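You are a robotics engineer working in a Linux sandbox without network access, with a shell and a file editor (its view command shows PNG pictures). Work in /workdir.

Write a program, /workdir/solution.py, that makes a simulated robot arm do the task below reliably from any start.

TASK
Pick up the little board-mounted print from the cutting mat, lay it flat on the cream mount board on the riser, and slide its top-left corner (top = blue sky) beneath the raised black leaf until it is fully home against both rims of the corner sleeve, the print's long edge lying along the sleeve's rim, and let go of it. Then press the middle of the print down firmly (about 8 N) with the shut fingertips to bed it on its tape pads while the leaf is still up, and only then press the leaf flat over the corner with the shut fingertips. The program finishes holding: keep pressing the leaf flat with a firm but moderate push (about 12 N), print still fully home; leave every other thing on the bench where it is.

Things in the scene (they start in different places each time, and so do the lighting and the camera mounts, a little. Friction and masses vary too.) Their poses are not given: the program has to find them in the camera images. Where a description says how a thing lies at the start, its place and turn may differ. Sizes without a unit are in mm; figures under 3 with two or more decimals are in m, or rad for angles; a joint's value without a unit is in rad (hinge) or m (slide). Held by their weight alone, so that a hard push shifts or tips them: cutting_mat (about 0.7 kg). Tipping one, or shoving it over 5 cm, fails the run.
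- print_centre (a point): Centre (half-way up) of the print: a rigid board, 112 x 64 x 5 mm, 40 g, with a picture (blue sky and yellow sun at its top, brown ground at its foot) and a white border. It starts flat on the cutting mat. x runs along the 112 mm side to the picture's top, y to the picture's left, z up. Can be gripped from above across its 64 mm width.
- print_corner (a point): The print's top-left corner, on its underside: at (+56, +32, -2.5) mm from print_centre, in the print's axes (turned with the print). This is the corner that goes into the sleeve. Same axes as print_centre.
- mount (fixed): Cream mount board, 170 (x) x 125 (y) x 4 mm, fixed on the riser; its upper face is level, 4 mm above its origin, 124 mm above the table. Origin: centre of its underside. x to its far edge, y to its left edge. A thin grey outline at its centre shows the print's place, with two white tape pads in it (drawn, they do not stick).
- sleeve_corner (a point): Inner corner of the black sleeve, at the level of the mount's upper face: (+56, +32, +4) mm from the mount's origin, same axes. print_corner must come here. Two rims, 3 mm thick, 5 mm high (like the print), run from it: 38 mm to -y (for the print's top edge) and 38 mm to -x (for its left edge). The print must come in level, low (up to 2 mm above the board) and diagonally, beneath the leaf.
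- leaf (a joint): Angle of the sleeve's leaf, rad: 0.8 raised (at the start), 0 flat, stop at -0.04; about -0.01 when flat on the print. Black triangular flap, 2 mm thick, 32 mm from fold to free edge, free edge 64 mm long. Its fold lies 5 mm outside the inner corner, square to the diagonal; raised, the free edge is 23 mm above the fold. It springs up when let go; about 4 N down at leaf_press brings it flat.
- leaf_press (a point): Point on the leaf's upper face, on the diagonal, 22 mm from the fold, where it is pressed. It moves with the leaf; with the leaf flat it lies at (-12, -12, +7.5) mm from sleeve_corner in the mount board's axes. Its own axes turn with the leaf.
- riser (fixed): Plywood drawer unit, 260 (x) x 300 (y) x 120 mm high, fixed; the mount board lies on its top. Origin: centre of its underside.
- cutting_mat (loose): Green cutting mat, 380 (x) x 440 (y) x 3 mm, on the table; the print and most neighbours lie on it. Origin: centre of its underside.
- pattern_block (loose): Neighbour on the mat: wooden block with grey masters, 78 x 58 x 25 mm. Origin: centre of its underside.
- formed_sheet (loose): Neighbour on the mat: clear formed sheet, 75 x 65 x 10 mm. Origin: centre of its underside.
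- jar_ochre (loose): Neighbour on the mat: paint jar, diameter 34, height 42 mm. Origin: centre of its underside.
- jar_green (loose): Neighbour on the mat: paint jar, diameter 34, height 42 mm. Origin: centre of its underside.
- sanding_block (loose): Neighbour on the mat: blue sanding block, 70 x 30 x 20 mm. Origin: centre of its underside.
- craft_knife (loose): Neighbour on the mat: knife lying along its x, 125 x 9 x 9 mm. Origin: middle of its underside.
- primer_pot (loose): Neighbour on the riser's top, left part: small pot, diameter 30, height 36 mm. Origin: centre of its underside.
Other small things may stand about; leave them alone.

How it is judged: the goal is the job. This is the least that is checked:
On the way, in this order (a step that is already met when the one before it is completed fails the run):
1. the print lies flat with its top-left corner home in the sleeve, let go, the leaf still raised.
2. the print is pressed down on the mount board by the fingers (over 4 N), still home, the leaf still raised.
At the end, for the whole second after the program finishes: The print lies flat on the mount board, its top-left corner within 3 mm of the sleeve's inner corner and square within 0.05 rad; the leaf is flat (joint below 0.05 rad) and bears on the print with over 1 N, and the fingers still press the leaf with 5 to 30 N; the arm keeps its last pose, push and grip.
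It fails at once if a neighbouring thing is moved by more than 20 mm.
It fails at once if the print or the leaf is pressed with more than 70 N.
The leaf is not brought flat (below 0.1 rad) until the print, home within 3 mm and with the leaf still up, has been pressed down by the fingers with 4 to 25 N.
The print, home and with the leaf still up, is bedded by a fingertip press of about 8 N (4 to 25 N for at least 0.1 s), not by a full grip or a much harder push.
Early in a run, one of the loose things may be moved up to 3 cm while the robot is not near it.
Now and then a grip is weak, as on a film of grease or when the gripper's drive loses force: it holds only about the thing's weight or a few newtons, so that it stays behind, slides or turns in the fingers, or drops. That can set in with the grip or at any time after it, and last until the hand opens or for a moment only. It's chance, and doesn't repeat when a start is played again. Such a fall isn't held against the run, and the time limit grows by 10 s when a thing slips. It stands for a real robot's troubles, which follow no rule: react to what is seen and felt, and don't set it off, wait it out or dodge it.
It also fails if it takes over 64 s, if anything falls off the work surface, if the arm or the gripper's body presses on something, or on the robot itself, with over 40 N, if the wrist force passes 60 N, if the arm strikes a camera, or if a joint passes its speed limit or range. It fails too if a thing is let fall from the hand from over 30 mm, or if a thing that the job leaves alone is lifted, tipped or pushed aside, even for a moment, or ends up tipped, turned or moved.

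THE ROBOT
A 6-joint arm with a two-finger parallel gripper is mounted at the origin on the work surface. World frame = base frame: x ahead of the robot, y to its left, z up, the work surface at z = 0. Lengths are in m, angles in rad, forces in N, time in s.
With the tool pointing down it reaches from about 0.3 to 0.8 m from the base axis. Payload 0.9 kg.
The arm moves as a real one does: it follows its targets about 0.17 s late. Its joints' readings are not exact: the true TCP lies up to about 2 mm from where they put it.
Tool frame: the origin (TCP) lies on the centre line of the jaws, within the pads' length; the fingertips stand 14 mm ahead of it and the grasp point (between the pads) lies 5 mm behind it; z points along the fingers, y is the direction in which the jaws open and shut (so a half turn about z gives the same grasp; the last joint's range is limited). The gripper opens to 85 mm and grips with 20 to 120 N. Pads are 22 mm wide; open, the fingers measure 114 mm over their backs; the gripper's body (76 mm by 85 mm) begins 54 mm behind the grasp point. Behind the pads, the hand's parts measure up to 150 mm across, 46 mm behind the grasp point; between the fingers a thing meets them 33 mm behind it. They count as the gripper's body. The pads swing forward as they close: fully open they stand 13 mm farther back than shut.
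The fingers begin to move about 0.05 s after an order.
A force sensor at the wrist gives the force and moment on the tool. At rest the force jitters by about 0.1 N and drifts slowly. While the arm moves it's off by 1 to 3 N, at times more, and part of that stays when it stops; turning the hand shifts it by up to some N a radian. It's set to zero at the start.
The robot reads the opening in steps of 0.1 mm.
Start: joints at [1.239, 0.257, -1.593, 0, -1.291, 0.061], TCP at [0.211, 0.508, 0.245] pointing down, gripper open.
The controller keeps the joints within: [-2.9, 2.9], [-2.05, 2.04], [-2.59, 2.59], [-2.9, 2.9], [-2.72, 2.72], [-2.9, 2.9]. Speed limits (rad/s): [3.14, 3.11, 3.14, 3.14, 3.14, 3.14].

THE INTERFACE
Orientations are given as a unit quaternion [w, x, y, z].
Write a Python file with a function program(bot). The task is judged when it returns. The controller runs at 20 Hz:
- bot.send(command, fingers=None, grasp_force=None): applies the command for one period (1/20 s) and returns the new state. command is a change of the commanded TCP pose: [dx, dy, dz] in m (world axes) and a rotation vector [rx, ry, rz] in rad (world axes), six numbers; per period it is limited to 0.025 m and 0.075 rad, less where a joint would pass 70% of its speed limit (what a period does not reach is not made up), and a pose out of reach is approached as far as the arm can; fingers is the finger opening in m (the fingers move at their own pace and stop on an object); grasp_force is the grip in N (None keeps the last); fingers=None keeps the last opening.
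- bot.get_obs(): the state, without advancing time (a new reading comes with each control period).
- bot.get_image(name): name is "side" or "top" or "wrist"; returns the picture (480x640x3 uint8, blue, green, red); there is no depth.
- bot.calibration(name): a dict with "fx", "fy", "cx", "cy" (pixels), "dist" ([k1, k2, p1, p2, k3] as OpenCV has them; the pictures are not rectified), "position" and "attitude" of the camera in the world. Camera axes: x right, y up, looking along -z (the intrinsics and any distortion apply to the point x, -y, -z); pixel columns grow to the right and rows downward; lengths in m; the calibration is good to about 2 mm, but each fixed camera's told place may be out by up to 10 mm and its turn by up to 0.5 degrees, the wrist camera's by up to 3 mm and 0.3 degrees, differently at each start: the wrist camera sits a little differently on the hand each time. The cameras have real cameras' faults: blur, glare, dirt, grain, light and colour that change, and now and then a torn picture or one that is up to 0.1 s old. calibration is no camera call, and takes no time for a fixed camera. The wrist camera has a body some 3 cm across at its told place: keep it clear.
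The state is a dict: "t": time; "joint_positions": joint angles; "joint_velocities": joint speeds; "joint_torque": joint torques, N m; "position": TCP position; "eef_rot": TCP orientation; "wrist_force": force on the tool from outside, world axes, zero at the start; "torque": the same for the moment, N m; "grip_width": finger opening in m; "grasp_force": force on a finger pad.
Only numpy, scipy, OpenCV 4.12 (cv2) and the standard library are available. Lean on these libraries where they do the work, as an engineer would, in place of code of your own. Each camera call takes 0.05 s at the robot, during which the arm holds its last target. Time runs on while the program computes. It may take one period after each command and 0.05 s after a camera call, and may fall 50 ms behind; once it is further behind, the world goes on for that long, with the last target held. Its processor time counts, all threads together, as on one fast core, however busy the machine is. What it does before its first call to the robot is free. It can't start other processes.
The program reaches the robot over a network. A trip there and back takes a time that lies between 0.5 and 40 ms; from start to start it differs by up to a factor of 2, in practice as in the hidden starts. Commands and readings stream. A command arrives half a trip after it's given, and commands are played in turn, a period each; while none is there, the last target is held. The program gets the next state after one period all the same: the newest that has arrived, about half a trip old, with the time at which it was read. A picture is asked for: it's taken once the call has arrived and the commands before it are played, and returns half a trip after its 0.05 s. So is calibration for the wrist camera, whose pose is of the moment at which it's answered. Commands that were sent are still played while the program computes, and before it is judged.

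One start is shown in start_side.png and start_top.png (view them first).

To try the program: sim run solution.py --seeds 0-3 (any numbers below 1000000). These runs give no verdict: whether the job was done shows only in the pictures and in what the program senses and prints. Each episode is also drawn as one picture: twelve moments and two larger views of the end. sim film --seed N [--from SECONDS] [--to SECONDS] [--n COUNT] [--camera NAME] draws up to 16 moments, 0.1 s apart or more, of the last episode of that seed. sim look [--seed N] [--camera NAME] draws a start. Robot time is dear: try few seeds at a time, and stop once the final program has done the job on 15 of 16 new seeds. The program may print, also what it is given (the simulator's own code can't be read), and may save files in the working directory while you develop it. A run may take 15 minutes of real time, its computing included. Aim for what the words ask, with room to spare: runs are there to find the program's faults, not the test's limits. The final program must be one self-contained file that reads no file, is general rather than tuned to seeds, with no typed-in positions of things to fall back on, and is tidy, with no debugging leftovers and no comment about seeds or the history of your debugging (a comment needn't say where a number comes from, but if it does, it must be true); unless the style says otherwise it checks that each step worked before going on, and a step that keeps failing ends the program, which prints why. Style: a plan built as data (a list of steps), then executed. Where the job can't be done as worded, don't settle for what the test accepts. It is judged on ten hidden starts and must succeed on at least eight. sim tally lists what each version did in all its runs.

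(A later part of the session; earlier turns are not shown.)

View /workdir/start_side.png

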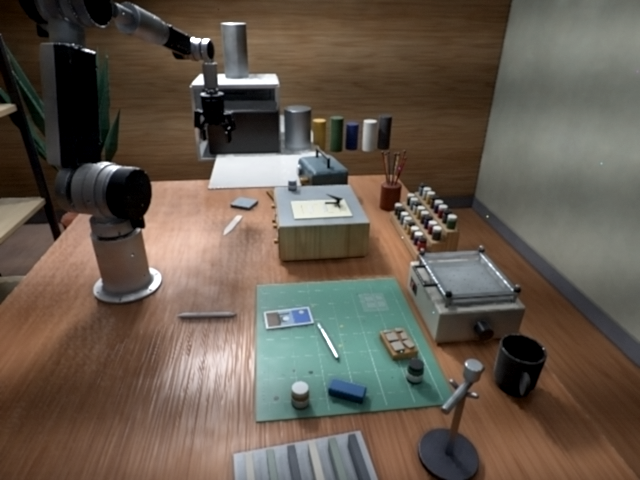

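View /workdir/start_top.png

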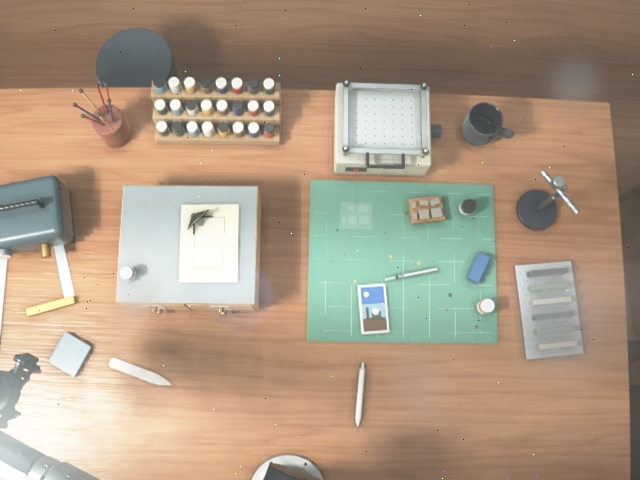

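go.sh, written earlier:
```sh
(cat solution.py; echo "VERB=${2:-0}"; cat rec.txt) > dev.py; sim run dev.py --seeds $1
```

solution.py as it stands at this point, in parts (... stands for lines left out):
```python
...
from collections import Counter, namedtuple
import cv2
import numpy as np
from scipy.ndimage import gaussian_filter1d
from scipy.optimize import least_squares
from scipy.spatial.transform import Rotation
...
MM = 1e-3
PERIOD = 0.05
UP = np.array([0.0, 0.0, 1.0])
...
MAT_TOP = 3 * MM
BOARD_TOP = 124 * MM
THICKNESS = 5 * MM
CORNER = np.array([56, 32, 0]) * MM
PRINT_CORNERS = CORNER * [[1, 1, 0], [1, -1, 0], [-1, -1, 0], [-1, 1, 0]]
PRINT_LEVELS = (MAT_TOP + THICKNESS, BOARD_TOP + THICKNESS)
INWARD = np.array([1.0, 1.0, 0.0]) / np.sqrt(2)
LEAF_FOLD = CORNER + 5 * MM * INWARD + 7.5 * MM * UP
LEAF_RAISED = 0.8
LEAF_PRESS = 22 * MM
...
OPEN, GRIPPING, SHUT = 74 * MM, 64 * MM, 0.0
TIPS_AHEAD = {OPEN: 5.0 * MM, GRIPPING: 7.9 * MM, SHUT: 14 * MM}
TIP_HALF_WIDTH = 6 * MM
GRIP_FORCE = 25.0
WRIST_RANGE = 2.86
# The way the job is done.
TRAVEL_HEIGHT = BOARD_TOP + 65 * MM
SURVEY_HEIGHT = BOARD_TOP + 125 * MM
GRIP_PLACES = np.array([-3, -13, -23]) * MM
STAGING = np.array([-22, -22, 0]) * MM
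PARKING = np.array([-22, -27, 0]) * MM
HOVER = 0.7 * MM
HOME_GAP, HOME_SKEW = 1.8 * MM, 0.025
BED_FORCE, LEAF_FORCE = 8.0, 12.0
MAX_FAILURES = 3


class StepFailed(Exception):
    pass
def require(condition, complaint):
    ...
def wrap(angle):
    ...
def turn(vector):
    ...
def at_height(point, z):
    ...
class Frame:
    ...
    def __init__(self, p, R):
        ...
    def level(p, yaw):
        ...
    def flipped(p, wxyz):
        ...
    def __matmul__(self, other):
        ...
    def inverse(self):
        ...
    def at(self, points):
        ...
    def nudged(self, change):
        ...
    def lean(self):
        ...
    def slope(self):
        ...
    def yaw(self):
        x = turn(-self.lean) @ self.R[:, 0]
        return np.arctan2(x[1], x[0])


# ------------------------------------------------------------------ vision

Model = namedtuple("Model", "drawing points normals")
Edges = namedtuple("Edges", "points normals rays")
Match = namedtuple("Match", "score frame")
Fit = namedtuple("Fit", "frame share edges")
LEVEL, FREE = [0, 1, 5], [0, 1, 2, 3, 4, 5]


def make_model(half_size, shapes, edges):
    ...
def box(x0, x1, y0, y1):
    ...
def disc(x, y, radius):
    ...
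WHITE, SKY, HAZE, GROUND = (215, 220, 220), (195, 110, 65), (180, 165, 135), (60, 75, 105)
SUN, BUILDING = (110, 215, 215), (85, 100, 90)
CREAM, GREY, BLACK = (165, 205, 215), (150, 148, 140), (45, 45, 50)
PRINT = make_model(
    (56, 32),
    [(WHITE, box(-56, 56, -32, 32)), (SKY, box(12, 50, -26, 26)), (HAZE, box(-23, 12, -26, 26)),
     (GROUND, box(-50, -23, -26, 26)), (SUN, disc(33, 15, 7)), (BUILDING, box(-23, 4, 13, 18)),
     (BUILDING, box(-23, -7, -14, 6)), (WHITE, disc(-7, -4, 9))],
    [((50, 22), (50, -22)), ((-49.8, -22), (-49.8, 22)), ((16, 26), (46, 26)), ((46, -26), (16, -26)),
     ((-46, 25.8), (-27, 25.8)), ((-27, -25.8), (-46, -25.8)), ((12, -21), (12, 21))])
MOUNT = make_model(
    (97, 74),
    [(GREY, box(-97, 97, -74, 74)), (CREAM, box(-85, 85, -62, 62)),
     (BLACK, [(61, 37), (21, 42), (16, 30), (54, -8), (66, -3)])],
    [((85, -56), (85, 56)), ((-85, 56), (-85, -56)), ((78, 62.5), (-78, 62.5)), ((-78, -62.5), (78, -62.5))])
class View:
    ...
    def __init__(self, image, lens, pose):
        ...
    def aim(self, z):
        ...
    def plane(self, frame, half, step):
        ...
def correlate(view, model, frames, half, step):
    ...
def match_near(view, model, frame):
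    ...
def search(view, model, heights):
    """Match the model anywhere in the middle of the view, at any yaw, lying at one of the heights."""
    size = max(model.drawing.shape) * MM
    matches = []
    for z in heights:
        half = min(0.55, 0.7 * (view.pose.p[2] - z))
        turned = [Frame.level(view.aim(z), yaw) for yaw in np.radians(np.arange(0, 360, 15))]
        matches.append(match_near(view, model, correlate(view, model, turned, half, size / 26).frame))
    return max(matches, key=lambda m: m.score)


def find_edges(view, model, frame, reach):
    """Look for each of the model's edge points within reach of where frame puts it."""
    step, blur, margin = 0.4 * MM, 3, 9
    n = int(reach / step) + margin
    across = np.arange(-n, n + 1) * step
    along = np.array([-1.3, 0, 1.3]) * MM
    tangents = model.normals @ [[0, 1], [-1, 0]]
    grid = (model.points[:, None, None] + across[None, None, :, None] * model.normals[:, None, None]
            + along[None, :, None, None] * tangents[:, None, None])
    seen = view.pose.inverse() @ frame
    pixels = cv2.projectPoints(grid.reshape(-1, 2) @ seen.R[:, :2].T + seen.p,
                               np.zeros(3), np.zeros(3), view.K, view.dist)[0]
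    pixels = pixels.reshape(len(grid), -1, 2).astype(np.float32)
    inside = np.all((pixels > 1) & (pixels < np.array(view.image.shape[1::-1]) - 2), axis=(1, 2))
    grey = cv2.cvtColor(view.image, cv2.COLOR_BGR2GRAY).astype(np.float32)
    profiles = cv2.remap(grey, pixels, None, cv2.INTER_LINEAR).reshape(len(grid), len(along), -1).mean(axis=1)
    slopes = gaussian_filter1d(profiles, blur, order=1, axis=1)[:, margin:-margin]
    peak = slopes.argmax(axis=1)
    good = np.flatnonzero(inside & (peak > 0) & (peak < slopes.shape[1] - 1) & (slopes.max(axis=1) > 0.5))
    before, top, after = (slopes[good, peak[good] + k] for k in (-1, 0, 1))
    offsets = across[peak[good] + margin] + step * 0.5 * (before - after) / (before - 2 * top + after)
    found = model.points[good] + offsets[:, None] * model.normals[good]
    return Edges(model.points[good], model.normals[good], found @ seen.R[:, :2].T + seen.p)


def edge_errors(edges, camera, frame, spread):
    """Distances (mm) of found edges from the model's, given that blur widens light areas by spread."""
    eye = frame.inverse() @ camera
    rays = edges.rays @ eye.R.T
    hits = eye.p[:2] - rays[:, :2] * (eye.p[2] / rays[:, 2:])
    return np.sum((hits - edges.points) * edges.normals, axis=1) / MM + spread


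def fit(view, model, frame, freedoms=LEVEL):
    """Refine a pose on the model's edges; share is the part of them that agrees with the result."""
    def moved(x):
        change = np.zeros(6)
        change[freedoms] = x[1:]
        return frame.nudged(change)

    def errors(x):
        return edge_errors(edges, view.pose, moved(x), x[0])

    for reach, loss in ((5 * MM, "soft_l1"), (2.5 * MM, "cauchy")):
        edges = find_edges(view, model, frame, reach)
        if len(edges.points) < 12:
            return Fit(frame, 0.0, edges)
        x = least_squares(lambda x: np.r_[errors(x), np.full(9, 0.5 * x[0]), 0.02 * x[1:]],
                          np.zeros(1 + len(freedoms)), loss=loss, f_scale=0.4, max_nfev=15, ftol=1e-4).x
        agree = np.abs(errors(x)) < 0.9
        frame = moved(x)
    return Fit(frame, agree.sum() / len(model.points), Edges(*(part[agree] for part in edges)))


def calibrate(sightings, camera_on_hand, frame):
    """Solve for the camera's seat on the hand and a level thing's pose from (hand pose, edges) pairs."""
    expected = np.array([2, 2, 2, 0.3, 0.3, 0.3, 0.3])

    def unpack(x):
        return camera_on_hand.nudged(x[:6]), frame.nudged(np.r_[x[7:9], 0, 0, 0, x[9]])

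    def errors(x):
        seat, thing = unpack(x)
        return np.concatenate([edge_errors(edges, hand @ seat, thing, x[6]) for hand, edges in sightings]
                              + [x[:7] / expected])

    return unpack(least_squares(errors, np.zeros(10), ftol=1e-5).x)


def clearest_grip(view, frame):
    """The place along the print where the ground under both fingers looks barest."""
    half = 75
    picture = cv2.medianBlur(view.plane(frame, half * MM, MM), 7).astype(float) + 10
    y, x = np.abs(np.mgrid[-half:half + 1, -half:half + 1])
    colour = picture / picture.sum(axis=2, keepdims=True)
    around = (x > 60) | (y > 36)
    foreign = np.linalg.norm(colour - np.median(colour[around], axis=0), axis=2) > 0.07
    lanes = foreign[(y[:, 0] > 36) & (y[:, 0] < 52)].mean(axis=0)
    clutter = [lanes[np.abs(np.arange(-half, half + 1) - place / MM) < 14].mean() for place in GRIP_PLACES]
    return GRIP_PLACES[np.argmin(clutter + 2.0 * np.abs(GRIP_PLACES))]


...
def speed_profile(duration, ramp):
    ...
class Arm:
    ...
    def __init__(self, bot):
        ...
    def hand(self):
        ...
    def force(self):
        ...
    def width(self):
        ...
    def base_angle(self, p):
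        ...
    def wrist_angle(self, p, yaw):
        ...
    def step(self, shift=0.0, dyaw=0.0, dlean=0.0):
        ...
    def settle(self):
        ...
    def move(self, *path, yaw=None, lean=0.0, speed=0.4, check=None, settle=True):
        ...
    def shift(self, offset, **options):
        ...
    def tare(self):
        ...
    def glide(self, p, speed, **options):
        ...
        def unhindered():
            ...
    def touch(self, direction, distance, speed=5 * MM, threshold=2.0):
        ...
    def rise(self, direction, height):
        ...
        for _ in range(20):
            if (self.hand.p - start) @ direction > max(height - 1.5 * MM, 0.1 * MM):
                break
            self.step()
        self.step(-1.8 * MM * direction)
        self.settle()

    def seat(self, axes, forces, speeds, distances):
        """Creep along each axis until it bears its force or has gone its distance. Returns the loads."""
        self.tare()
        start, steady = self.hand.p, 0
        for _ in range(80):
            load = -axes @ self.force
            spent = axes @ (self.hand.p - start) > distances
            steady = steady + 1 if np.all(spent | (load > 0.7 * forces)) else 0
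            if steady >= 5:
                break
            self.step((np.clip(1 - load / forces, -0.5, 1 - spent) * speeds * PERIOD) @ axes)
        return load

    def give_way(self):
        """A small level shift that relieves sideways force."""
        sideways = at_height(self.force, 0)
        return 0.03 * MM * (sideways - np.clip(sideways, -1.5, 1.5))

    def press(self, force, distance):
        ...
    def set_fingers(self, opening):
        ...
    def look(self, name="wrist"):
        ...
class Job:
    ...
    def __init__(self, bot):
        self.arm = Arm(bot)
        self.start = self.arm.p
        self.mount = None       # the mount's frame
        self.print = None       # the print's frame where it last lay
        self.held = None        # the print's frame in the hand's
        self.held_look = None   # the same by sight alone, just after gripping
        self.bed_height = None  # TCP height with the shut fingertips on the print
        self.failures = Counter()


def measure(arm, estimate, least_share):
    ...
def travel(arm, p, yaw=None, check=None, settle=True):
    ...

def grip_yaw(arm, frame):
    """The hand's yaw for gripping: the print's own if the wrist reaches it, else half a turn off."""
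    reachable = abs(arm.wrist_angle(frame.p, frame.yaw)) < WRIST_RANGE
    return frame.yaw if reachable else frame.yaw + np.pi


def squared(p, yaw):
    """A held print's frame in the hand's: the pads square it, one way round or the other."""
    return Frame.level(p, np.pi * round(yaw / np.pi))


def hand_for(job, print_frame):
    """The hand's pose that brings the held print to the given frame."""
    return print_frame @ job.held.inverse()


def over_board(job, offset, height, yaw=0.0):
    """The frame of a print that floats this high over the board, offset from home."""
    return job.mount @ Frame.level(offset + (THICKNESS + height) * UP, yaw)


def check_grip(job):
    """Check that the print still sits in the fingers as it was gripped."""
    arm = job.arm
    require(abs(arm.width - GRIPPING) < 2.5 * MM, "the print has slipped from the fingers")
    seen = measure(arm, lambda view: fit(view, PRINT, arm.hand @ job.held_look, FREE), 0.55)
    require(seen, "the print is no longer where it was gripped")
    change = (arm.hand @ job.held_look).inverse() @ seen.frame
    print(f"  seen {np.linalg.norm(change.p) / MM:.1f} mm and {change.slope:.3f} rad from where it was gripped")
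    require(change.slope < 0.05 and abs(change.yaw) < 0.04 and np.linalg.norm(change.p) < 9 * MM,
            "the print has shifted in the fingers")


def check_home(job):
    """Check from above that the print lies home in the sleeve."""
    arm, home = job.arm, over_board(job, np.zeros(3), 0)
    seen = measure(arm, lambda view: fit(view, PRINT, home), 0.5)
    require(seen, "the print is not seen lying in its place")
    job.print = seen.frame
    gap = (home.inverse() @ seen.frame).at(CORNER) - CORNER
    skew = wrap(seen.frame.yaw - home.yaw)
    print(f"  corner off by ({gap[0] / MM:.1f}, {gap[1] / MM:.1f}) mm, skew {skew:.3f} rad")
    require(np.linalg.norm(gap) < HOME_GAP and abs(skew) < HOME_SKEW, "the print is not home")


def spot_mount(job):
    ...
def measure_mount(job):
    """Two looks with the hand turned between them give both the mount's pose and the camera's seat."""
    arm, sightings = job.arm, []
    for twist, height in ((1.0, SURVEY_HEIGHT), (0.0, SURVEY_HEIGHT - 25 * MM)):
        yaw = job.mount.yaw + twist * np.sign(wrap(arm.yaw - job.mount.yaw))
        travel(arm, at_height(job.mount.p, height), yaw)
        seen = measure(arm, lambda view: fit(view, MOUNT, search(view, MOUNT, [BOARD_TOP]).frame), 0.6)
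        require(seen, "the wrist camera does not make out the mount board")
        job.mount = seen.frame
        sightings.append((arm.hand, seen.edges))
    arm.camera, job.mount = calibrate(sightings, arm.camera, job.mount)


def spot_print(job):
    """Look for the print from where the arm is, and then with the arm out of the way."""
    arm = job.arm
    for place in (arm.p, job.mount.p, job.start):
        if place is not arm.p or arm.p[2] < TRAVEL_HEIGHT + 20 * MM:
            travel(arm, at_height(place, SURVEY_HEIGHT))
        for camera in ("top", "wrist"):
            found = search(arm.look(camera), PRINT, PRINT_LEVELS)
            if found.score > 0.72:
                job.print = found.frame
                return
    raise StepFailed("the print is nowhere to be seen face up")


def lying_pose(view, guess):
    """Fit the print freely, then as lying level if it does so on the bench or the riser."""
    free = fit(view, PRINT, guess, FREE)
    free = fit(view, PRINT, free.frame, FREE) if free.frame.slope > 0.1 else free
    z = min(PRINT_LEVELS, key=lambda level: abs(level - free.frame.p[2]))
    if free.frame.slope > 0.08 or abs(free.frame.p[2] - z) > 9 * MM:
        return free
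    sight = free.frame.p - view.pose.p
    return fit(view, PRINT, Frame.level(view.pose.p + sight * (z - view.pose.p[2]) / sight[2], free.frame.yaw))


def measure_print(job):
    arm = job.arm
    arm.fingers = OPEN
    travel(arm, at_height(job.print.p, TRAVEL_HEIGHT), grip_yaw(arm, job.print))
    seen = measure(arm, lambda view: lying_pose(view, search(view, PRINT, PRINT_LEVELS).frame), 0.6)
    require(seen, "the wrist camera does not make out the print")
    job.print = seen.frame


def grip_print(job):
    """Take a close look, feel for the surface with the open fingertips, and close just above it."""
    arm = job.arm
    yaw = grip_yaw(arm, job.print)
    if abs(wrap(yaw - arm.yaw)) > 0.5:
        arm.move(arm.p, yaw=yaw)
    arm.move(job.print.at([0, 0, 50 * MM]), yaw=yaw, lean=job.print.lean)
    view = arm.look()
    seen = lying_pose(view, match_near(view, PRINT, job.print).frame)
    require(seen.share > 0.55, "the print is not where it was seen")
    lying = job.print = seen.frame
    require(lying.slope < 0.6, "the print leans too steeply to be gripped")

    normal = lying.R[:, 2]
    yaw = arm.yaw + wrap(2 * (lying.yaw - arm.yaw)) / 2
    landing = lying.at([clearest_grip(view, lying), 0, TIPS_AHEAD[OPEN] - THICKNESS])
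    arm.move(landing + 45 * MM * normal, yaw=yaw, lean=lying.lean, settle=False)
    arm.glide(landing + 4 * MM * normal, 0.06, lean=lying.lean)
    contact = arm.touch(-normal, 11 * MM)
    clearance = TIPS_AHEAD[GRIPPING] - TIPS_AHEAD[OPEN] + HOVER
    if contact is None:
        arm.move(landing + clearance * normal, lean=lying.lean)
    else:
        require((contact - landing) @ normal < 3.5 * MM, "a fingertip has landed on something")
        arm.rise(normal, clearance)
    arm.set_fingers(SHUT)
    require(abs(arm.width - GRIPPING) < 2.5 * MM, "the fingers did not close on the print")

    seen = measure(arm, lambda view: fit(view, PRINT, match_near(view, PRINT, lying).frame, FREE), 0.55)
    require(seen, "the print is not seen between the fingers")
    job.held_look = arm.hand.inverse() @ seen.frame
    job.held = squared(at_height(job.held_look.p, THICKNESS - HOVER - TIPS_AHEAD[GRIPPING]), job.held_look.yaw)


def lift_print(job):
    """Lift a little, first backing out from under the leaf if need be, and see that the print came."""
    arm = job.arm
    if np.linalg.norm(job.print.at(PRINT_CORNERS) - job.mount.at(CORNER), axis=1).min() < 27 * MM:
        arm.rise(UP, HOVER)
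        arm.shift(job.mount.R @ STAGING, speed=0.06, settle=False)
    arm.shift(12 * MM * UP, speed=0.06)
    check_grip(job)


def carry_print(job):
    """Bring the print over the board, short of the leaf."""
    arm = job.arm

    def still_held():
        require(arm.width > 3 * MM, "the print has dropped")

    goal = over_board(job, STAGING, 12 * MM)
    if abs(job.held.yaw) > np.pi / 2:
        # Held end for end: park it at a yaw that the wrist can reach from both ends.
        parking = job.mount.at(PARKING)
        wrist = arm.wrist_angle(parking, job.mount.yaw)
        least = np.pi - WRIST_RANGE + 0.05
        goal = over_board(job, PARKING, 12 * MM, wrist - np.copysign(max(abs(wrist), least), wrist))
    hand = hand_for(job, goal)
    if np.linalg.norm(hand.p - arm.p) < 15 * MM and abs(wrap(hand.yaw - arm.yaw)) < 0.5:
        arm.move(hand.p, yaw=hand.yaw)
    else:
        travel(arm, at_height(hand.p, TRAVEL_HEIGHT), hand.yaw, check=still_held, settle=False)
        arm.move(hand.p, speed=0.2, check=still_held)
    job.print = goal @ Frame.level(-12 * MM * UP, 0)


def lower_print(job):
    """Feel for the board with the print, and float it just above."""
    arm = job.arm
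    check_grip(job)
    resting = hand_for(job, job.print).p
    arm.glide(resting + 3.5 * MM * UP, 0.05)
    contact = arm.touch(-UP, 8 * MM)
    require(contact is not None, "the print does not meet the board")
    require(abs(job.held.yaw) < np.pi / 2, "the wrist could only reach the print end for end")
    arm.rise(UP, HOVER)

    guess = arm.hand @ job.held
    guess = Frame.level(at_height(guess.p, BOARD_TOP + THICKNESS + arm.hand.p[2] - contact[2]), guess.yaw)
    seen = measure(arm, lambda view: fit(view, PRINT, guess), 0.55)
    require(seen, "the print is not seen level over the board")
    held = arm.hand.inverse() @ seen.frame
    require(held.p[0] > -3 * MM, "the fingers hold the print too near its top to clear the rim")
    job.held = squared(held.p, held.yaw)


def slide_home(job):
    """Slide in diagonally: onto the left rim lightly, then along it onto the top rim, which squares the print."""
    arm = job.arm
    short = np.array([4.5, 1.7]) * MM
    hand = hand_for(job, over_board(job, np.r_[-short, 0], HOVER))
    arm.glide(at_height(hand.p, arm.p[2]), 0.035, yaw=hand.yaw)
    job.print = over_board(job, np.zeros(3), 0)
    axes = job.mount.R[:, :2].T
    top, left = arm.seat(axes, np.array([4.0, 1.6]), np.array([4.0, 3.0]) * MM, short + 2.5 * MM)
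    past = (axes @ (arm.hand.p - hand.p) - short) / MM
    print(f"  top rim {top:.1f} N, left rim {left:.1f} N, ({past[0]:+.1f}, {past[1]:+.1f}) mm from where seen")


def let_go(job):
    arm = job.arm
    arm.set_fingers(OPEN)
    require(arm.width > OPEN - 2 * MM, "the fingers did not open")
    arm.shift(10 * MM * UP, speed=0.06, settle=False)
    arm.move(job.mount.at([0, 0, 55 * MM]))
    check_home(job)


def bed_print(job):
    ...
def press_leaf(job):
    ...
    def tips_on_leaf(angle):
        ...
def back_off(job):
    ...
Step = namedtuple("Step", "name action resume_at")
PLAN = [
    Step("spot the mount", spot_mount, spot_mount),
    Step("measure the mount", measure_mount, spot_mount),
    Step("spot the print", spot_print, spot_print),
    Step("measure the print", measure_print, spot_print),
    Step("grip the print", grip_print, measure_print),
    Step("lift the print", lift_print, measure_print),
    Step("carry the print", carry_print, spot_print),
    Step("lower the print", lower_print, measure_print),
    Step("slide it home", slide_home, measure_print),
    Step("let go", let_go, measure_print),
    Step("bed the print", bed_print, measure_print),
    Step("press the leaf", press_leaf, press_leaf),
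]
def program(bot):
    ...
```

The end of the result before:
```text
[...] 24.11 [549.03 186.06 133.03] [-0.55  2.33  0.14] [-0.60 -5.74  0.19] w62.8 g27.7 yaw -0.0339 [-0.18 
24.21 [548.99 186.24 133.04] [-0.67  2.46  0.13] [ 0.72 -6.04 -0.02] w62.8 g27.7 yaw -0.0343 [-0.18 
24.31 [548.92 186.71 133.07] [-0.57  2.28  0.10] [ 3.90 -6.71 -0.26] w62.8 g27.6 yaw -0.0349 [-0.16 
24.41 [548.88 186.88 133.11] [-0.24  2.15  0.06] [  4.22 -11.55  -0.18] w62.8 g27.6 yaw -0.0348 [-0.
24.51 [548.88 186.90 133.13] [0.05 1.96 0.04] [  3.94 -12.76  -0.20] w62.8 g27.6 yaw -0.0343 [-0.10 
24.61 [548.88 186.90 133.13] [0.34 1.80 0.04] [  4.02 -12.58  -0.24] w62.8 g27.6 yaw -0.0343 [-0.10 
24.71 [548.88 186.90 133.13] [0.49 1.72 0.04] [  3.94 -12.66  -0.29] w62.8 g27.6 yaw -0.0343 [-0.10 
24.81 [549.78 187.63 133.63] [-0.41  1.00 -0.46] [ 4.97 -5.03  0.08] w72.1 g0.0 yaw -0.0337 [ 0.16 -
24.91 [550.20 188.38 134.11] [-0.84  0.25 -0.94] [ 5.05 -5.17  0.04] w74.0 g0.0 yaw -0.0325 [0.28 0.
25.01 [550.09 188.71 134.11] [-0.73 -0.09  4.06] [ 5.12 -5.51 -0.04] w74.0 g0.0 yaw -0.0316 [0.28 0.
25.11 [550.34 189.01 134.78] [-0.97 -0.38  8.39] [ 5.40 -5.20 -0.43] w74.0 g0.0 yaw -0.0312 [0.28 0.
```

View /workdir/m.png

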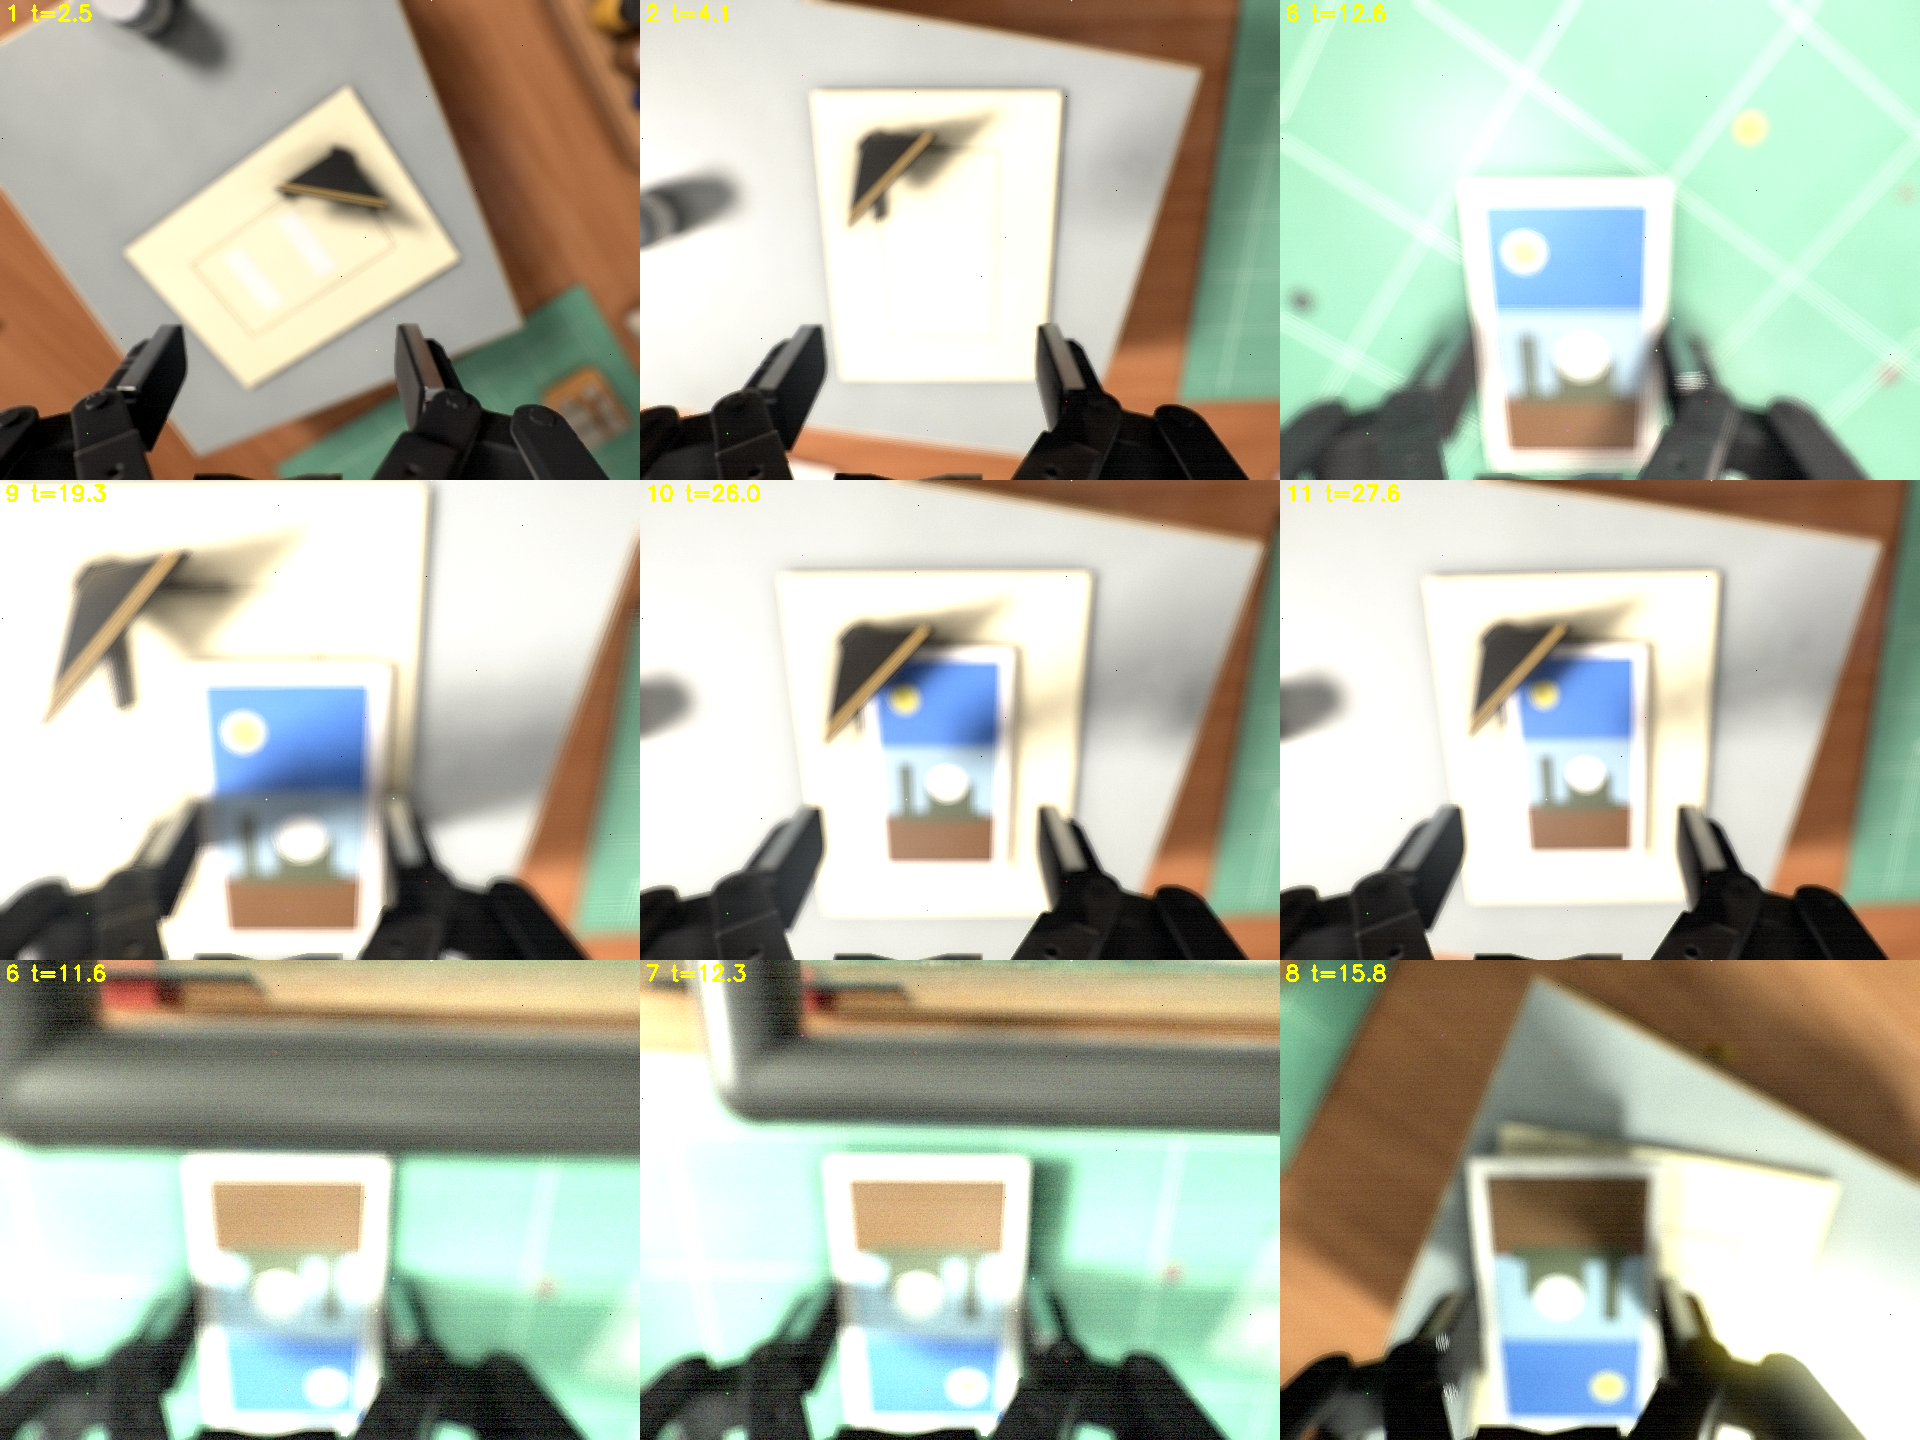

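```bash
cd /workdir; cat > ed.py <<'E'
s=open('solution.py').read()
def rep(a,b):
    global s
    assert s.count(a)==1,a
    s=s.replace(a,b)
def between(a,b,new):
    global s
    i=s.index(a); j=s.index(b,i); s=s[:i]+new+s[j:]
def save(): open('solution.py','w').write(s)
E
python3 - <<'E'
from ed import *
rep('"points normals rays")','"points normals rays glare")')
rep('''    return Edges(model.points[good], model.normals[good], found @ seen.R[:, :2].T + seen.p)
''','''    light = profiles[good, peak[good] + margin + 2 * blur]
    return Edges(model.points[good], model.normals[good], found @ seen.R[:, :2].T + seen.p,
                 np.clip((light - 215) / 35, 0, 1))
''')
between('def edge_errors','def clearest_grip','''def edge_errors(edges, camera, frame, spread):
    """Distances (mm) of found edges from the model's, followed by terms that keep the spread small.

    Blur widens light areas by spread[0] mm, and by about 1 + spread[1] mm more where they are burnt out.
    """
    eye = frame.inverse() @ camera
    rays = edges.rays @ eye.R.T
    hits = eye.p[:2] - rays[:, :2] * (eye.p[2] / rays[:, 2:])
    misses = np.sum((hits - edges.points) * edges.normals, axis=1) / MM
    return np.r_[misses + spread[0] + (1 + spread[1]) * edges.glare, np.repeat(0.5 * spread, 9)]


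def fit(view, model, frame, freedoms=LEVEL):
    """Refine a pose on the model's edges; share is the part of them that agrees with the result."""
    def moved(x):
        change = np.zeros(6)
        change[freedoms] = x[2:]
        return frame.nudged(change)

    def errors(x):
        return np.r_[edge_errors(edges, view.pose, moved(x), x[:2]), 0.02 * x[2:]]

    for reach, loss in ((5 * MM, "soft_l1"), (3 * MM, "cauchy")):
        edges = find_edges(view, model, frame, reach)
        if len(edges.points) < 12:
            return Fit(frame, 0.0, edges)
        result = least_squares(errors, np.zeros(2 + len(freedoms)), loss=loss, f_scale=0.5, max_nfev=15, ftol=1e-4)
        agree = np.abs(result.fun[:len(edges.points)]) < 1.1
        frame = moved(result.x)
    fit.dbg=result.x[:2],np.std(result.fun[:len(edges.points)][agree]),edges.glare.mean()
    return Fit(frame, agree.sum() / len(model.points), Edges(*(part[agree] for part in edges)))


def calibrate(sightings, camera_on_hand, frame):
    """Solve for the camera's seat on the hand and a level thing's pose from (hand pose, edges) pairs."""
    likely = np.array([2, 2, 1.5, 0.2, 0.2, 0.2])

    def unpack(x):
        return camera_on_hand.nudged(x[:6]), frame.nudged(np.r_[x[6:8], 0, 0, 0, x[8]])

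    def errors(x):
        seat, thing = unpack(x)
        return np.concatenate([edge_errors(edges, hand @ seat, thing, spread)
                               for (hand, edges), spread in zip(sightings, x[9:].reshape(-1, 2))] + [x[:6] / likely])

    return unpack(least_squares(errors, np.zeros(9 + 2 * len(sightings)), ftol=1e-5).x)


''')
save()
E
cat > t3.py <<'E'
from solution import *
import pickle,sys
np.set_printoptions(precision=2,suppress=True,linewidth=170)
def H(o): return Frame.flipped(o['position'],o['eef_rot'])
for name,idx in (('21373531',(4,5,6,7,8,14,21)),('21395552',(4,5,6,7,8,9,10,11,12)),('21399911',(4,5,6,7,8,9,10,11,14,15,16))):
    log,pics,cal=pickle.load(open(f'd/run_{name}.pkl','rb'))
    c=cal['wrist']; seat=H(log[0][2]).inverse()@Frame.flipped(c['position'],c['attitude']); S=[]
    for i in (1,2):
        v=View(pics[i][1],c,H(pics[i][2])@seat); r=fit(v,MOUNT,search(v,MOUNT,[BOARD_TOP]).frame); S.append((H(pics[i][2]),r.edges)); print('M',r.frame.p*1e3,'%.3f %.2f'%(r.frame.yaw,r.share),fit.dbg)
    s2,m=calibrate(S,seat,r.frame); print('cal',(s2.p-seat.p)*1e3,m.p*1e3,m.yaw)
    for i in idx:
        h=H(pics[i][2]); v=View(pics[i][1],c,h@s2); zs=PRINT_LEVELS if h.p[2]>.16 or .05<h.p[2]<.1 else [h.p[2]-.0036]
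        g=search(v,PRINT,zs); a=fit(v,PRINT,g.frame); d=fit.dbg; b=fit(v,PRINT,g.frame,FREE)
        print(i,'%.2f'%g.score,a.frame.p*1e3,'hand',(h.inverse()@a.frame).p*1e3,'%.3f %.3f %.2f'%(a.frame.yaw,wrap(a.frame.yaw-h.yaw),a.share),np.r_[d],'FREE',(b.frame.p-a.frame.p)*1e3,b.frame.lean[:2]*100,'%.2f'%b.share)
E
python3 t3.py
```

```text
M [538.77 201.91 124.  ] 0.121 0.98 (array([ 0.27, -0.  ]), np.float64(0.3033064623649011), np.float32(0.0))
M [539.77 203.73 124.  ] 0.123 0.94 (array([ 0.01, -0.  ]), np.float64(0.2598274172986262), np.float32(0.0))
cal [ 1.36 -1.91  0.53] [540.98 201.87 124.  ] 0.12181949457830697
4 0.94 [ 484.23 -110.27    8.  ] hand [  10.08   15.87 -181.23] -2.145 0.019 1.00 [ 0.08 -0.    0.12  0.  ] FREE [ 0.22  0.03 -1.06] [2.6  1.66] 1.00
Traceback (most recent call last):
  File "/workdir/t3.py", line 13, in <module>
    g=search(v,PRINT,zs); a=fit(v,PRINT,g.frame); d=fit.dbg; b=fit(v,PRINT,g.frame,FREE)
  File "/workdir/solution.py", line 219, in search
    matches.append(match_near(view, model, correlate(view, model, turned, half, size / 26).frame))
                                           ~~~~~~~~~^^^^^^^^^^^^^^^^^^^^^^^^^^^^^^^^^^^^^^
  File "/workdir/solution.py", line 198, in correlate
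    scores = cv2.matchTemplate(square, template, cv2.TM_CCOEFF_NORMED)
cv2.error: OpenCV(4.12.0) /io/opencv/modules/imgproc/src/templmatch.cpp:1179: error: (-215:Assertion failed) _img.size().height <= _templ.size().height && _img.size().width <= _templ.size().width in function 'matchTemplate'
```

```bash
cd /workdir; sed -i 's/half = min(0.55, 0.7 \* (view.pose.p\[2\] - z))/half = np.clip(0.7 * (view.pose.p[2] - z), size, 0.55)/' solution.py; sed -i 's/zs=PRINT_LEVELS if h.p\[2\]>.16 or .05<h.p\[2\]<.1 else \[h.p\[2\]-.0036\]/zs=PRINT_LEVELS if h.p[2]>.16 else [.008] if .05<h.p[2]<.1 else [h.p[2]-.0036]/' t3.py; python3 t3.py | sed 's/np.float[0-9]*//g'
```

```text
M [538.77 201.91 124.  ] 0.121 0.98 (array([ 0.27, -0.  ]), (0.3033064623649011), (0.0))
M [539.77 203.73 124.  ] 0.123 0.94 (array([ 0.01, -0.  ]), (0.2598274172986262), (0.0))
cal [ 1.36 -1.91  0.53] [540.98 201.87 124.  ] 0.12181949457830697
4 0.94 [ 484.23 -110.27    8.  ] hand [  10.08   15.87 -181.23] -2.145 0.019 1.00 [ 0.08 -0.    0.12  0.  ] FREE [ 0.22  0.03 -1.06] [2.6  1.66] 1.00
5 0.91 [ 483.78 -110.47    8.  ] hand [  0.72  -0.4  -50.76] -2.146 -0.001 1.00 [-0.02 -0.    0.17  0.  ] FREE [ 0.03  0.04 -0.09] [-0.32  0.07] 1.00
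6 0.60 [ 483.03 -110.24    8.38] hand [ 3.35 -0.37 -3.6 ] -2.143 0.002 0.95 [ 0.17 -0.    0.39  0.  ] FREE [-0.11 -0.06  0.38] [-1.94  0.57] 0.97
7 0.62 [ 483.16 -110.09   20.09] hand [ 3.19 -0.41 -3.6 ] -2.143 0.002 0.97 [-0.08  0.    0.31  0.  ] FREE [-0.38 -0.34  1.25] [-1.86  0.66] 0.97
8 0.84 [522.24 177.59 142.5 ] hand [ 3.43 -0.27 -3.61] 0.123 0.002 1.00 [0.14 0.   0.34 0.  ] FREE [ 1.89 -0.35  4.05] [ 1.09 -3.33] 1.00
14 0.83 [520.29 177.95 128.93] hand [ 2.96 -0.33 -3.61] 0.127 0.001 1.00 [0.19 0.   0.34 0.  ] FREE [ 1.85 -0.31  3.88] [ 1.15 -2.95] 1.00
21 0.68 [540.54 202.07 129.  ] hand [ -0.44  -0.09 -50.1 ] 0.104 -0.015 0.89 [0.11 0.   0.3  0.  ] FREE [ 1.93 -0.08  5.2 ] [ 0.94 -3.49] 0.90
M [550.02 184.69 124.  ] -0.026 0.99 (array([ 0.51, -0.93]), (0.30686726755326527), (0.5976353))
M [548.31 186.36 124.  ] -0.033 0.79 (array([0.4 , 0.37]), (0.23835062237842847), (0.99857855))
cal [ 1.16  1.6  -2.18] [550.68 187.4  124.  ] -0.029039303596774556
4 0.86 [ 534.01 -318.41    8.  ] hand [   2.67    5.28 -181.6 ] 2.209 0.010 1.00 [0.39 0.35 0.18 0.99] FREE [ 0.16 -0.36 -1.92] [-1.91 -0.02] 1.00
5 0.88 [ 534.03 -317.6     8.  ] hand [  1.18   0.62 -50.75] 2.209 0.001 1.00 [0.19 0.27 0.25 0.94] FREE [ 0.08 -0.05 -0.03] [0.47 1.75] 1.00
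6 0.70 [ 534.96 -316.96    8.36] hand [ 2.66 -0.27 -3.61] 2.211 0.003 0.79 [0.65 0.02 0.15 0.77] FREE [ 0.23 -0.43 -1.72] [-0.17  3.36] 1.00
7 0.72 [ 535.02 -316.95   19.6 ] hand [ 2.72 -0.26 -3.6 ] 2.208 0.000 0.82 [ 0.46 -0.23  0.24  0.68] FREE [ 0.06 -0.11 -0.76] [0.38 3.  ] 1.00
8 0.60 [531.02 166.17 142.28] hand [ 3.23 -0.23 -3.61] -0.027 0.004 0.85 [0.11 0.91 0.35 0.85] FREE [-0.91 -0.15 -1.07] [ 0.62 -1.81] 0.92
9 0.63 [529.8  165.62 129.86] hand [ 3.35 -0.16 -3.59] -0.027 0.004 0.82 [0.31 0.62 0.32 0.83] FREE [-1.72 -0.05 -2.54] [ 0.56 -0.94] 0.89
10 0.63 [551.77 186.12 129.  ] hand [  0.65  -0.92 -50.12] -0.034 -0.004 0.92 [0.04 0.15 0.43 0.67] FREE [-0.24  0.08 -0.19] [ 0.12 -2.28] 0.90
11 0.66 [551.76 186.04 129.  ] hand [  0.06   0.12 -60.75] -0.034 0.010 0.92 [-0.01  0.07  0.36  0.73] FREE [-0.07  0.01  0.29] [ 1.02 -2.16] 0.92
12 0.64 [551.85 186.21 129.  ] hand [  0.32   0.72 -50.61] -0.034 -0.005 0.92 [0.03 0.09 0.37 0.61] FREE [ 0.06 -0.01  0.5 ] [ 0.63 -2.5 ] 0.92
M [527.29 169.56 124.  ] 0.471 1.00 (array([-0.59, -0.18]), (0.21728963961602604), (0.87610304))
M [525.97 169.68 124.  ] 0.473 0.88 (array([-0.35, -0.51]), (0.2696289493961421), (0.8790718))
cal [0.91 0.8  0.08] [526.68 170.89 124.  ] 0.4715960332415538
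4 0.88 [ 632.95 -167.92    8.  ] hand [  -2.68   -2.   -181.58] -3.118 -3.118 0.98 [0.2  0.1  0.32 0.96] FREE [ 0.78 -0.36  3.57] [ 1.52 -3.72] 1.00
5 0.87 [ 633.28 -167.77    8.  ] hand [ -0.01  -0.15 -50.77] -3.115 -3.140 0.90 [0.44 0.09 0.33 0.91] FREE [ 1.7  -0.53  4.71] [ 0.1  -4.59] 0.98
6 0.55 [ 635.13 -167.78    8.51] hand [-0.87 -0.44 -3.6 ] -3.127 3.128 0.41 [0.38 0.38 0.4  0.66] FREE [-4.23 -0.01 -5.62] [-2.29 -1.42] 0.85
7 0.52 [ 635.87 -168.06   19.65] hand [-0.26 -0.84 -3.6 ] -3.119 3.137 0.51 [0.42 0.31 0.4  0.73] FREE [-4.09  0.26 -4.37] [-1.33 -1.43] 0.90
8 0.65 [514.89 134.05 141.79] hand [-1.75 -0.05 -3.6 ] 0.650 3.140 0.90 [ 0.6  -0.5   0.34  0.58] FREE [-0.96  0.11  2.16] [-3.76  2.58] 0.98
9 0.88 [517.53 135.26 129.  ] hand [ -2.82  -0.68 -60.86] 0.641 -0.012 1.00 [ 0.41 -0.47  0.38  0.65] FREE [-0.18 -0.12 -0.82] [ 2.09 -0.6 ] 1.00
10 0.86 [517.29 135.13 129.  ] hand [ -0.45  -0.27 -50.66] 0.638 -0.003 0.95 [ 0.53 -0.68  0.39  0.61] FREE [0.42 0.23 0.68] [ 2.8  -2.32] 1.00
11 0.69 [518.22 135.6  129.31] hand [ 3.94 -0.39 -3.6 ] 0.636 -0.001 0.79 [ 0.72 -0.69  0.23  0.48] FREE [0.44 0.24 0.39] [ 2.02 -2.6 ] 0.98
14 0.60 [547.8  175.97 130.12] hand [47.1  16.35 -3.5 ] -1.739 -2.210 0.18 [-0.02 -0.1   0.32  0.57] FREE [ 2.55 -0.97  4.82] [6.04 7.25] 0.21
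15 0.69 [527.62 171.06 129.  ] hand [  0.75  -0.8  -50.14] 0.455 -0.016 0.89 [ 0.15 -0.14  0.32  0.3 ] FREE [0.12 0.09 0.58] [ 0.84 -1.68] 0.89
16 0.69 [527.76 171.15 129.  ] hand [  0.91  -0.46 -50.32] 0.459 -0.012 0.89 [ 0.19 -0.23  0.32  0.32] FREE [0.07 0.03 0.46] [ 1.98 -0.93] 0.87
```

```bash
cd /workdir; python3 - <<'E'
from ed import *
rep('''    fit.dbg=result.x[:2],np.std(result.fun[:len(edges.points)][agree]),edges.glare.mean()
''','')
between('    def seat(self','    def give_way','''    def seat(self, axes, distances):
        """Creep along two axes, each until a stop is felt or its distance is spent. Says which were felt."""
        self.tare()
        start, steady = self.hand.p, 0
        for _ in range(70):
            load = -axes @ self.force
            felt = load > 1.5 + 0.4 * np.abs(load[::-1])  # more than friction on the other stop explains
            finished = felt | (axes @ (self.hand.p - start) > distances)
            steady = steady + 1 if finished.all() else 0
            if steady >= 5 or load.max() > 16:
                break
            self.step(3 * MM * PERIOD * ~finished @ axes)
        return felt

''')
rep('''        self.held_look = None   # the same by sight alone, just after gripping
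''','')
between('def squared','def hand_for','')
between('def check_grip','def check_home','''def check_grip(job):
    """Check that the print still sits in the fingers much as it was gripped."""
    arm = job.arm
    require(abs(arm.width - GRIPPING) < 2.5 * MM, "the print has slipped from the fingers")
    seen = measure(arm, lambda view: fit(view, PRINT, arm.hand @ job.held, FREE), 0.55)
    require(seen, "the print is no longer where it was gripped")
    change = (arm.hand @ job.held).inverse() @ seen.frame
    print(f"  seen {np.linalg.norm(change.p) / MM:.1f} mm and {change.slope:.3f} rad from where it was gripped")
    require(change.slope < 0.12 and abs(change.yaw) < 0.05 and np.linalg.norm(change.p) < 15 * MM,
            "the print has shifted in the fingers")


''')
rep('''        for camera in ("top", "wrist"):
            found = search(arm.look(camera), PRINT, PRINT_LEVELS)
            if found.score > 0.72:
                job.print = found.frame
                return
''','''        found = search(arm.look("top"), PRINT, PRINT_LEVELS)
        if found.score < 0.75:
            found = measure(arm, find_print, 0.6)
        if found:
            job.print = found.frame
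            return
''')
between('def lying_pose','def measure_print','')
rep('def clearest_grip','''def fit_lying(view, guess):
    """Fit the print freely, and then as level if it lies so on the bench or the riser."""
    free = fit(view, PRINT, guess, FREE)
    z = min(PRINT_LEVELS, key=lambda level: abs(level - free.frame.p[2]))
    if free.frame.slope > 0.09 or abs(free.frame.p[2] - z) > 10 * MM:
        return fit(view, PRINT, free.frame, FREE)
    sight = free.frame.p - view.pose.p
    level = fit(view, PRINT, Frame.level(view.pose.p + sight * (z - view.pose.p[2]) / sight[2], free.frame.yaw))
    return level._replace(share=max(level.share, free.share))


def find_print(view):
    return fit_lying(view, search(view, PRINT, PRINT_LEVELS).frame)


def find_mount(view):
    return fit(view, MOUNT, search(view, MOUNT, [BOARD_TOP]).frame)


def clearest_grip''')
rep('lambda view: fit(view, MOUNT, search(view, MOUNT, [BOARD_TOP]).frame), 0.6','find_mount, 0.55')
rep('lambda view: lying_pose(view, search(view, PRINT, PRINT_LEVELS).frame)','find_print')
rep('seen = lying_pose(view,','seen = fit_lying(view,')
rep('''    landing = lying.at([clearest_grip(view, lying), 0, TIPS_AHEAD[OPEN] - THICKNESS])
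''','''    place = clearest_grip(view, lying)
    landing = lying.at([place, 0, TIPS_AHEAD[OPEN] - THICKNESS])
''')
between('''
    seen = measure(arm, lambda view: fit(view, PRINT, match_near''','def lift_print','''    job.held = Frame.level([place, 0, TIPS_AHEAD[GRIPPING] + HOVER - THICKNESS], yaw - lying.yaw).inverse()


''')
rep('arm.shift(12 * MM * UP, speed=0.06)','arm.shift(24 * MM * UP, speed=0.08)')
rep('np.linalg.norm(hand.p - arm.p) < 15 * MM','np.linalg.norm(hand.p - arm.p) < 25 * MM')
between('def lower_print','def let_go','''def lower_print(job):
    """Lay the print on the board, firmly enough to level it in the fingers, and float it just above."""
    arm = job.arm
    check_grip(job)
    arm.glide(hand_for(job, job.print).p + 3 * MM * UP, 0.05)
    arm.tare()
    arm.press(9.0, 10 * MM)
    require(abs(job.held.yaw) < np.pi / 2, "the wrist could only reach the print end for end")
    resting = arm.hand.p[2]
    arm.rise(UP, HOVER)

    guess = Frame.level(at_height(job.print.p, job.print.p[2] + arm.hand.p[2] - resting), job.print.yaw)
    seen = measure(arm, lambda view: fit(view, PRINT, match_near(view, PRINT, guess).frame), 0.45)
    require(seen, "the print is not seen level over the board")
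    job.held = Frame.level(arm.hand.inverse().at(seen.frame.p), 0)  # the pads keep it square
    require(job.held.p[0] > -3 * MM, "the fingers hold the print too near its top to clear the rim")


def slide_home(job):
    """Slide in diagonally until both rims are felt, and correct the mount's place by them."""
    arm = job.arm
    short, leeway = 2.2 * MM, 3 * MM
    hand = hand_for(job, over_board(job, np.array([-short, -short, 0]), HOVER))
    arm.glide(at_height(hand.p, arm.p[2]), 0.025, yaw=hand.yaw)
    axes = job.mount.R[:, :2].T
    felt = arm.seat(axes, short + leeway)
    past = axes @ (arm.hand.p - hand.p) - short
    for rim, was_felt, distance in zip(("top", "left"), felt, past):
        print(f"  {rim} rim {'felt' if was_felt else 'not felt'} {distance / MM:+.1f} mm from where it was seen")
    job.mount.p += (felt * past) @ axes
    job.print = over_board(job, np.zeros(3), 0)


''')
rep('HOME_GAP, HOME_SKEW = 1.8 * MM, 0.025','HOME_GAP, HOME_SKEW = 1.8 * MM, 0.03')
save()
E
sh go.sh 0 0; sh go.sh 2-4 0
```

```text
seed 0: ran (40.94 s, 0.75 s of it while the program computed)
  peaks (forces smoothed over 0.04 s; joint_speed as a share of its limit): {'wrist_N': 22.65, 'joint_speed': 0.55}
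  printed:
     0.0 s  spot the mount
     0.1 s  measure the mount
          cal [ 1.42  1.1  -1.8 ] [-0.05 -0.17 -0.01] [550.7  187.12 124.  ] -0.029
     4.1 s  spot the print
     4.2 s  measure the print
     7.5 s  grip the print
          grip at -0.003
    12.4 s  lift the print
      seen 0.8 mm and 0.034 rad from where it was gripped
    13.2 s  carry the print
    16.5 s  lower the print
      seen 1.2 mm and 0.017 rad from where it was gripped
    20.5 s  slide it home
      top rim felt +1.7 mm from where it was seen
      left rim felt -0.7 mm from where it was seen
    24.8 s  let go
      corner off by (-0.5, -0.7) mm, skew -0.003 rad
    26.0 s  bed the print
      pressed with 7.4 N
      corner off by (-1.4, -1.0) mm, skew -0.001 rad
    33.4 s  press the leaf
      holding with 12.4 N, -0.4 mm from a flat leaf's height
    39.6 s  done: holding the leaf flat
    d/run_21421584.pkl
seed 0 drawn, picture: /workdir/pics/film_8_0.png
1 run
seed 2: ran (39.05 s, 0.69 s of it while the program computed)
  peaks (forces smoothed over 0.04 s; joint_speed as a share of its limit): {'wrist_N': 18.6, 'joint_speed': 0.4}
  printed:
     0.0 s  spot the mount
     0.1 s  measure the mount
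          cal [1.8  1.17 0.6 ] [ 0.01  0.05 -0.02] [527.28 184.7  124.  ] -0.473
     4.2 s  spot the print
     4.3 s  measure the print
     6.8 s  grip the print
          grip at -0.003
    11.8 s  lift the print
      seen 0.7 mm and 0.012 rad from where it was gripped
    12.6 s  carry the print
    15.3 s  lower the print
      seen 0.7 mm and 0.019 rad from where it was gripped
    19.3 s  slide it home
      top rim felt -2.4 mm from where it was seen
      left rim felt +0.4 mm from where it was seen
    22.3 s  let go
      corner off by (0.1, -0.7) mm, skew -0.006 rad
    23.5 s  bed the print
      pressed with 7.7 N
      corner off by (-0.5, -1.6) mm, skew -0.005 rad
    30.9 s  press the leaf
      holding with 11.8 N, -0.4 mm from a flat leaf's height
    37.7 s  done: holding the leaf flat
    d/run_21425320.pkl
seed 3: ran (39.13 s, 0.75 s of it while the program computed)
  peaks (forces smoothed over 0.04 s; joint_speed as a share of its limit): {'wrist_N': 22.58, 'joint_speed': 0.4}
  printed:
     0.0 s  spot the mount
     0.1 s  measure the mount
          cal [-0.59  0.2  -0.9 ] [-0.12  0.06 -0.  ] [507.44 173.83 124.  ] -0.200
     4.2 s  spot the print
     4.4 s  measure the print
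     7.0 s  grip the print
          grip at -0.003
    11.9 s  lift the print
      seen 1.7 mm and 0.015 rad from where it was gripped
    12.8 s  carry the print
    15.6 s  lower the print
      seen 3.2 mm and 0.024 rad from where it was gripped
    19.6 s  slide it home
      top rim felt +0.8 mm from where it was seen
      left rim felt +0.2 mm from where it was seen
    23.2 s  let go
      corner off by (-0.2, -0.8) mm, skew -0.008 rad
    24.4 s  bed the print
      pressed with 7.2 N
      corner off by (-1.2, -1.4) mm, skew -0.008 rad
    31.6 s  press the leaf
      holding with 12.1 N, -0.4 mm from a flat leaf's height
    37.8 s  done: holding the leaf flat
    d/run_21425258.pkl
seed 4: stopped at 84.00 s: out of time (84.0 s, 1.08 s of it while the program computed)
  peaks (forces smoothed over 0.04 s; joint_speed as a share of its limit): {'wrist_N': 21.04, 'joint_speed': 0.41}
  printed:
     0.0 s  spot the mount
     0.1 s  measure the mount
          cal [-0.97  0.32  1.39] [-0.07  0.14 -0.  ] [552.92 184.11 124.  ] -0.389
     4.2 s  spot the print
     4.3 s  measure the print
     7.4 s  grip the print
          grip at -0.003
    12.3 s  lift the print
      failed: the print has slipped from the fingers
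    14.2 s  measure the print
    14.8 s  grip the print
          grip at -0.003
    19.8 s  lift the print
      seen 1.2 mm and 0.022 rad from where it was gripped
    20.6 s  carry the print
    23.7 s  lower the print
      seen 0.5 mm and 0.015 rad from where it was gripped
    28.1 s  slide it home
      top rim felt +2.4 mm from where it was seen
      left rim felt +0.7 mm from where it was seen
    31.9 s  let go
      corner off by (-1.4, -1.6) mm, skew -0.018 rad
      failed: the print is not home
    33.7 s  measure the print
    34.4 s  grip the print
          grip at -0.003
    38.8 s  lift the print
      seen 1.8 mm and 0.010 rad from where it was gripped
    40.8 s  carry the print
    41.6 s  lower the print
      seen 1.7 mm and 0.015 rad from where it was gripped
    45.5 s  slide it home
      top rim felt -0.8 mm from where it was seen
      left rim felt -0.1 mm from where it was seen
    49.6 s  let go
      corner off by (-0.6, -0.9) mm, skew -0.005 rad
    50.9 s  bed the print
      pressed with 7.6 N
      corner off by (-1.5, -1.9) mm, skew -0.007 rad
      failed: the print is not home
    59.0 s  measure the print
    59.7 s  grip the print
          grip at -0.003
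    64.2 s  lift the print
      seen 2.0 mm and 0.010 rad from where it was gripped
    66.1 s  carry the print
    66.8 s  lower the print
      seen 1.0 mm and 0.020 rad from where it was gripped
    70.8 s  slide it home
      top rim felt -0.1 mm from where it was seen
      left rim felt -0.1 mm from where it was seen
    74.9 s  let go
      corner off by (-0.5, -0.9) mm, skew -0.005 rad
    76.2 s  bed the print
      pressed with 7.5 N
      corner off by (-1.4, -1.8) mm, skew -0.007 rad
      failed: the print is not home
    d/run_21429490.pkl
seed 2 drawn, picture: /workdir/pics/film_11_2.png
seed 3 drawn, picture: /workdir/pics/film_11_3.png
seed 4 drawn, picture: /workdir/pics/film_11_4.png
3 run
```

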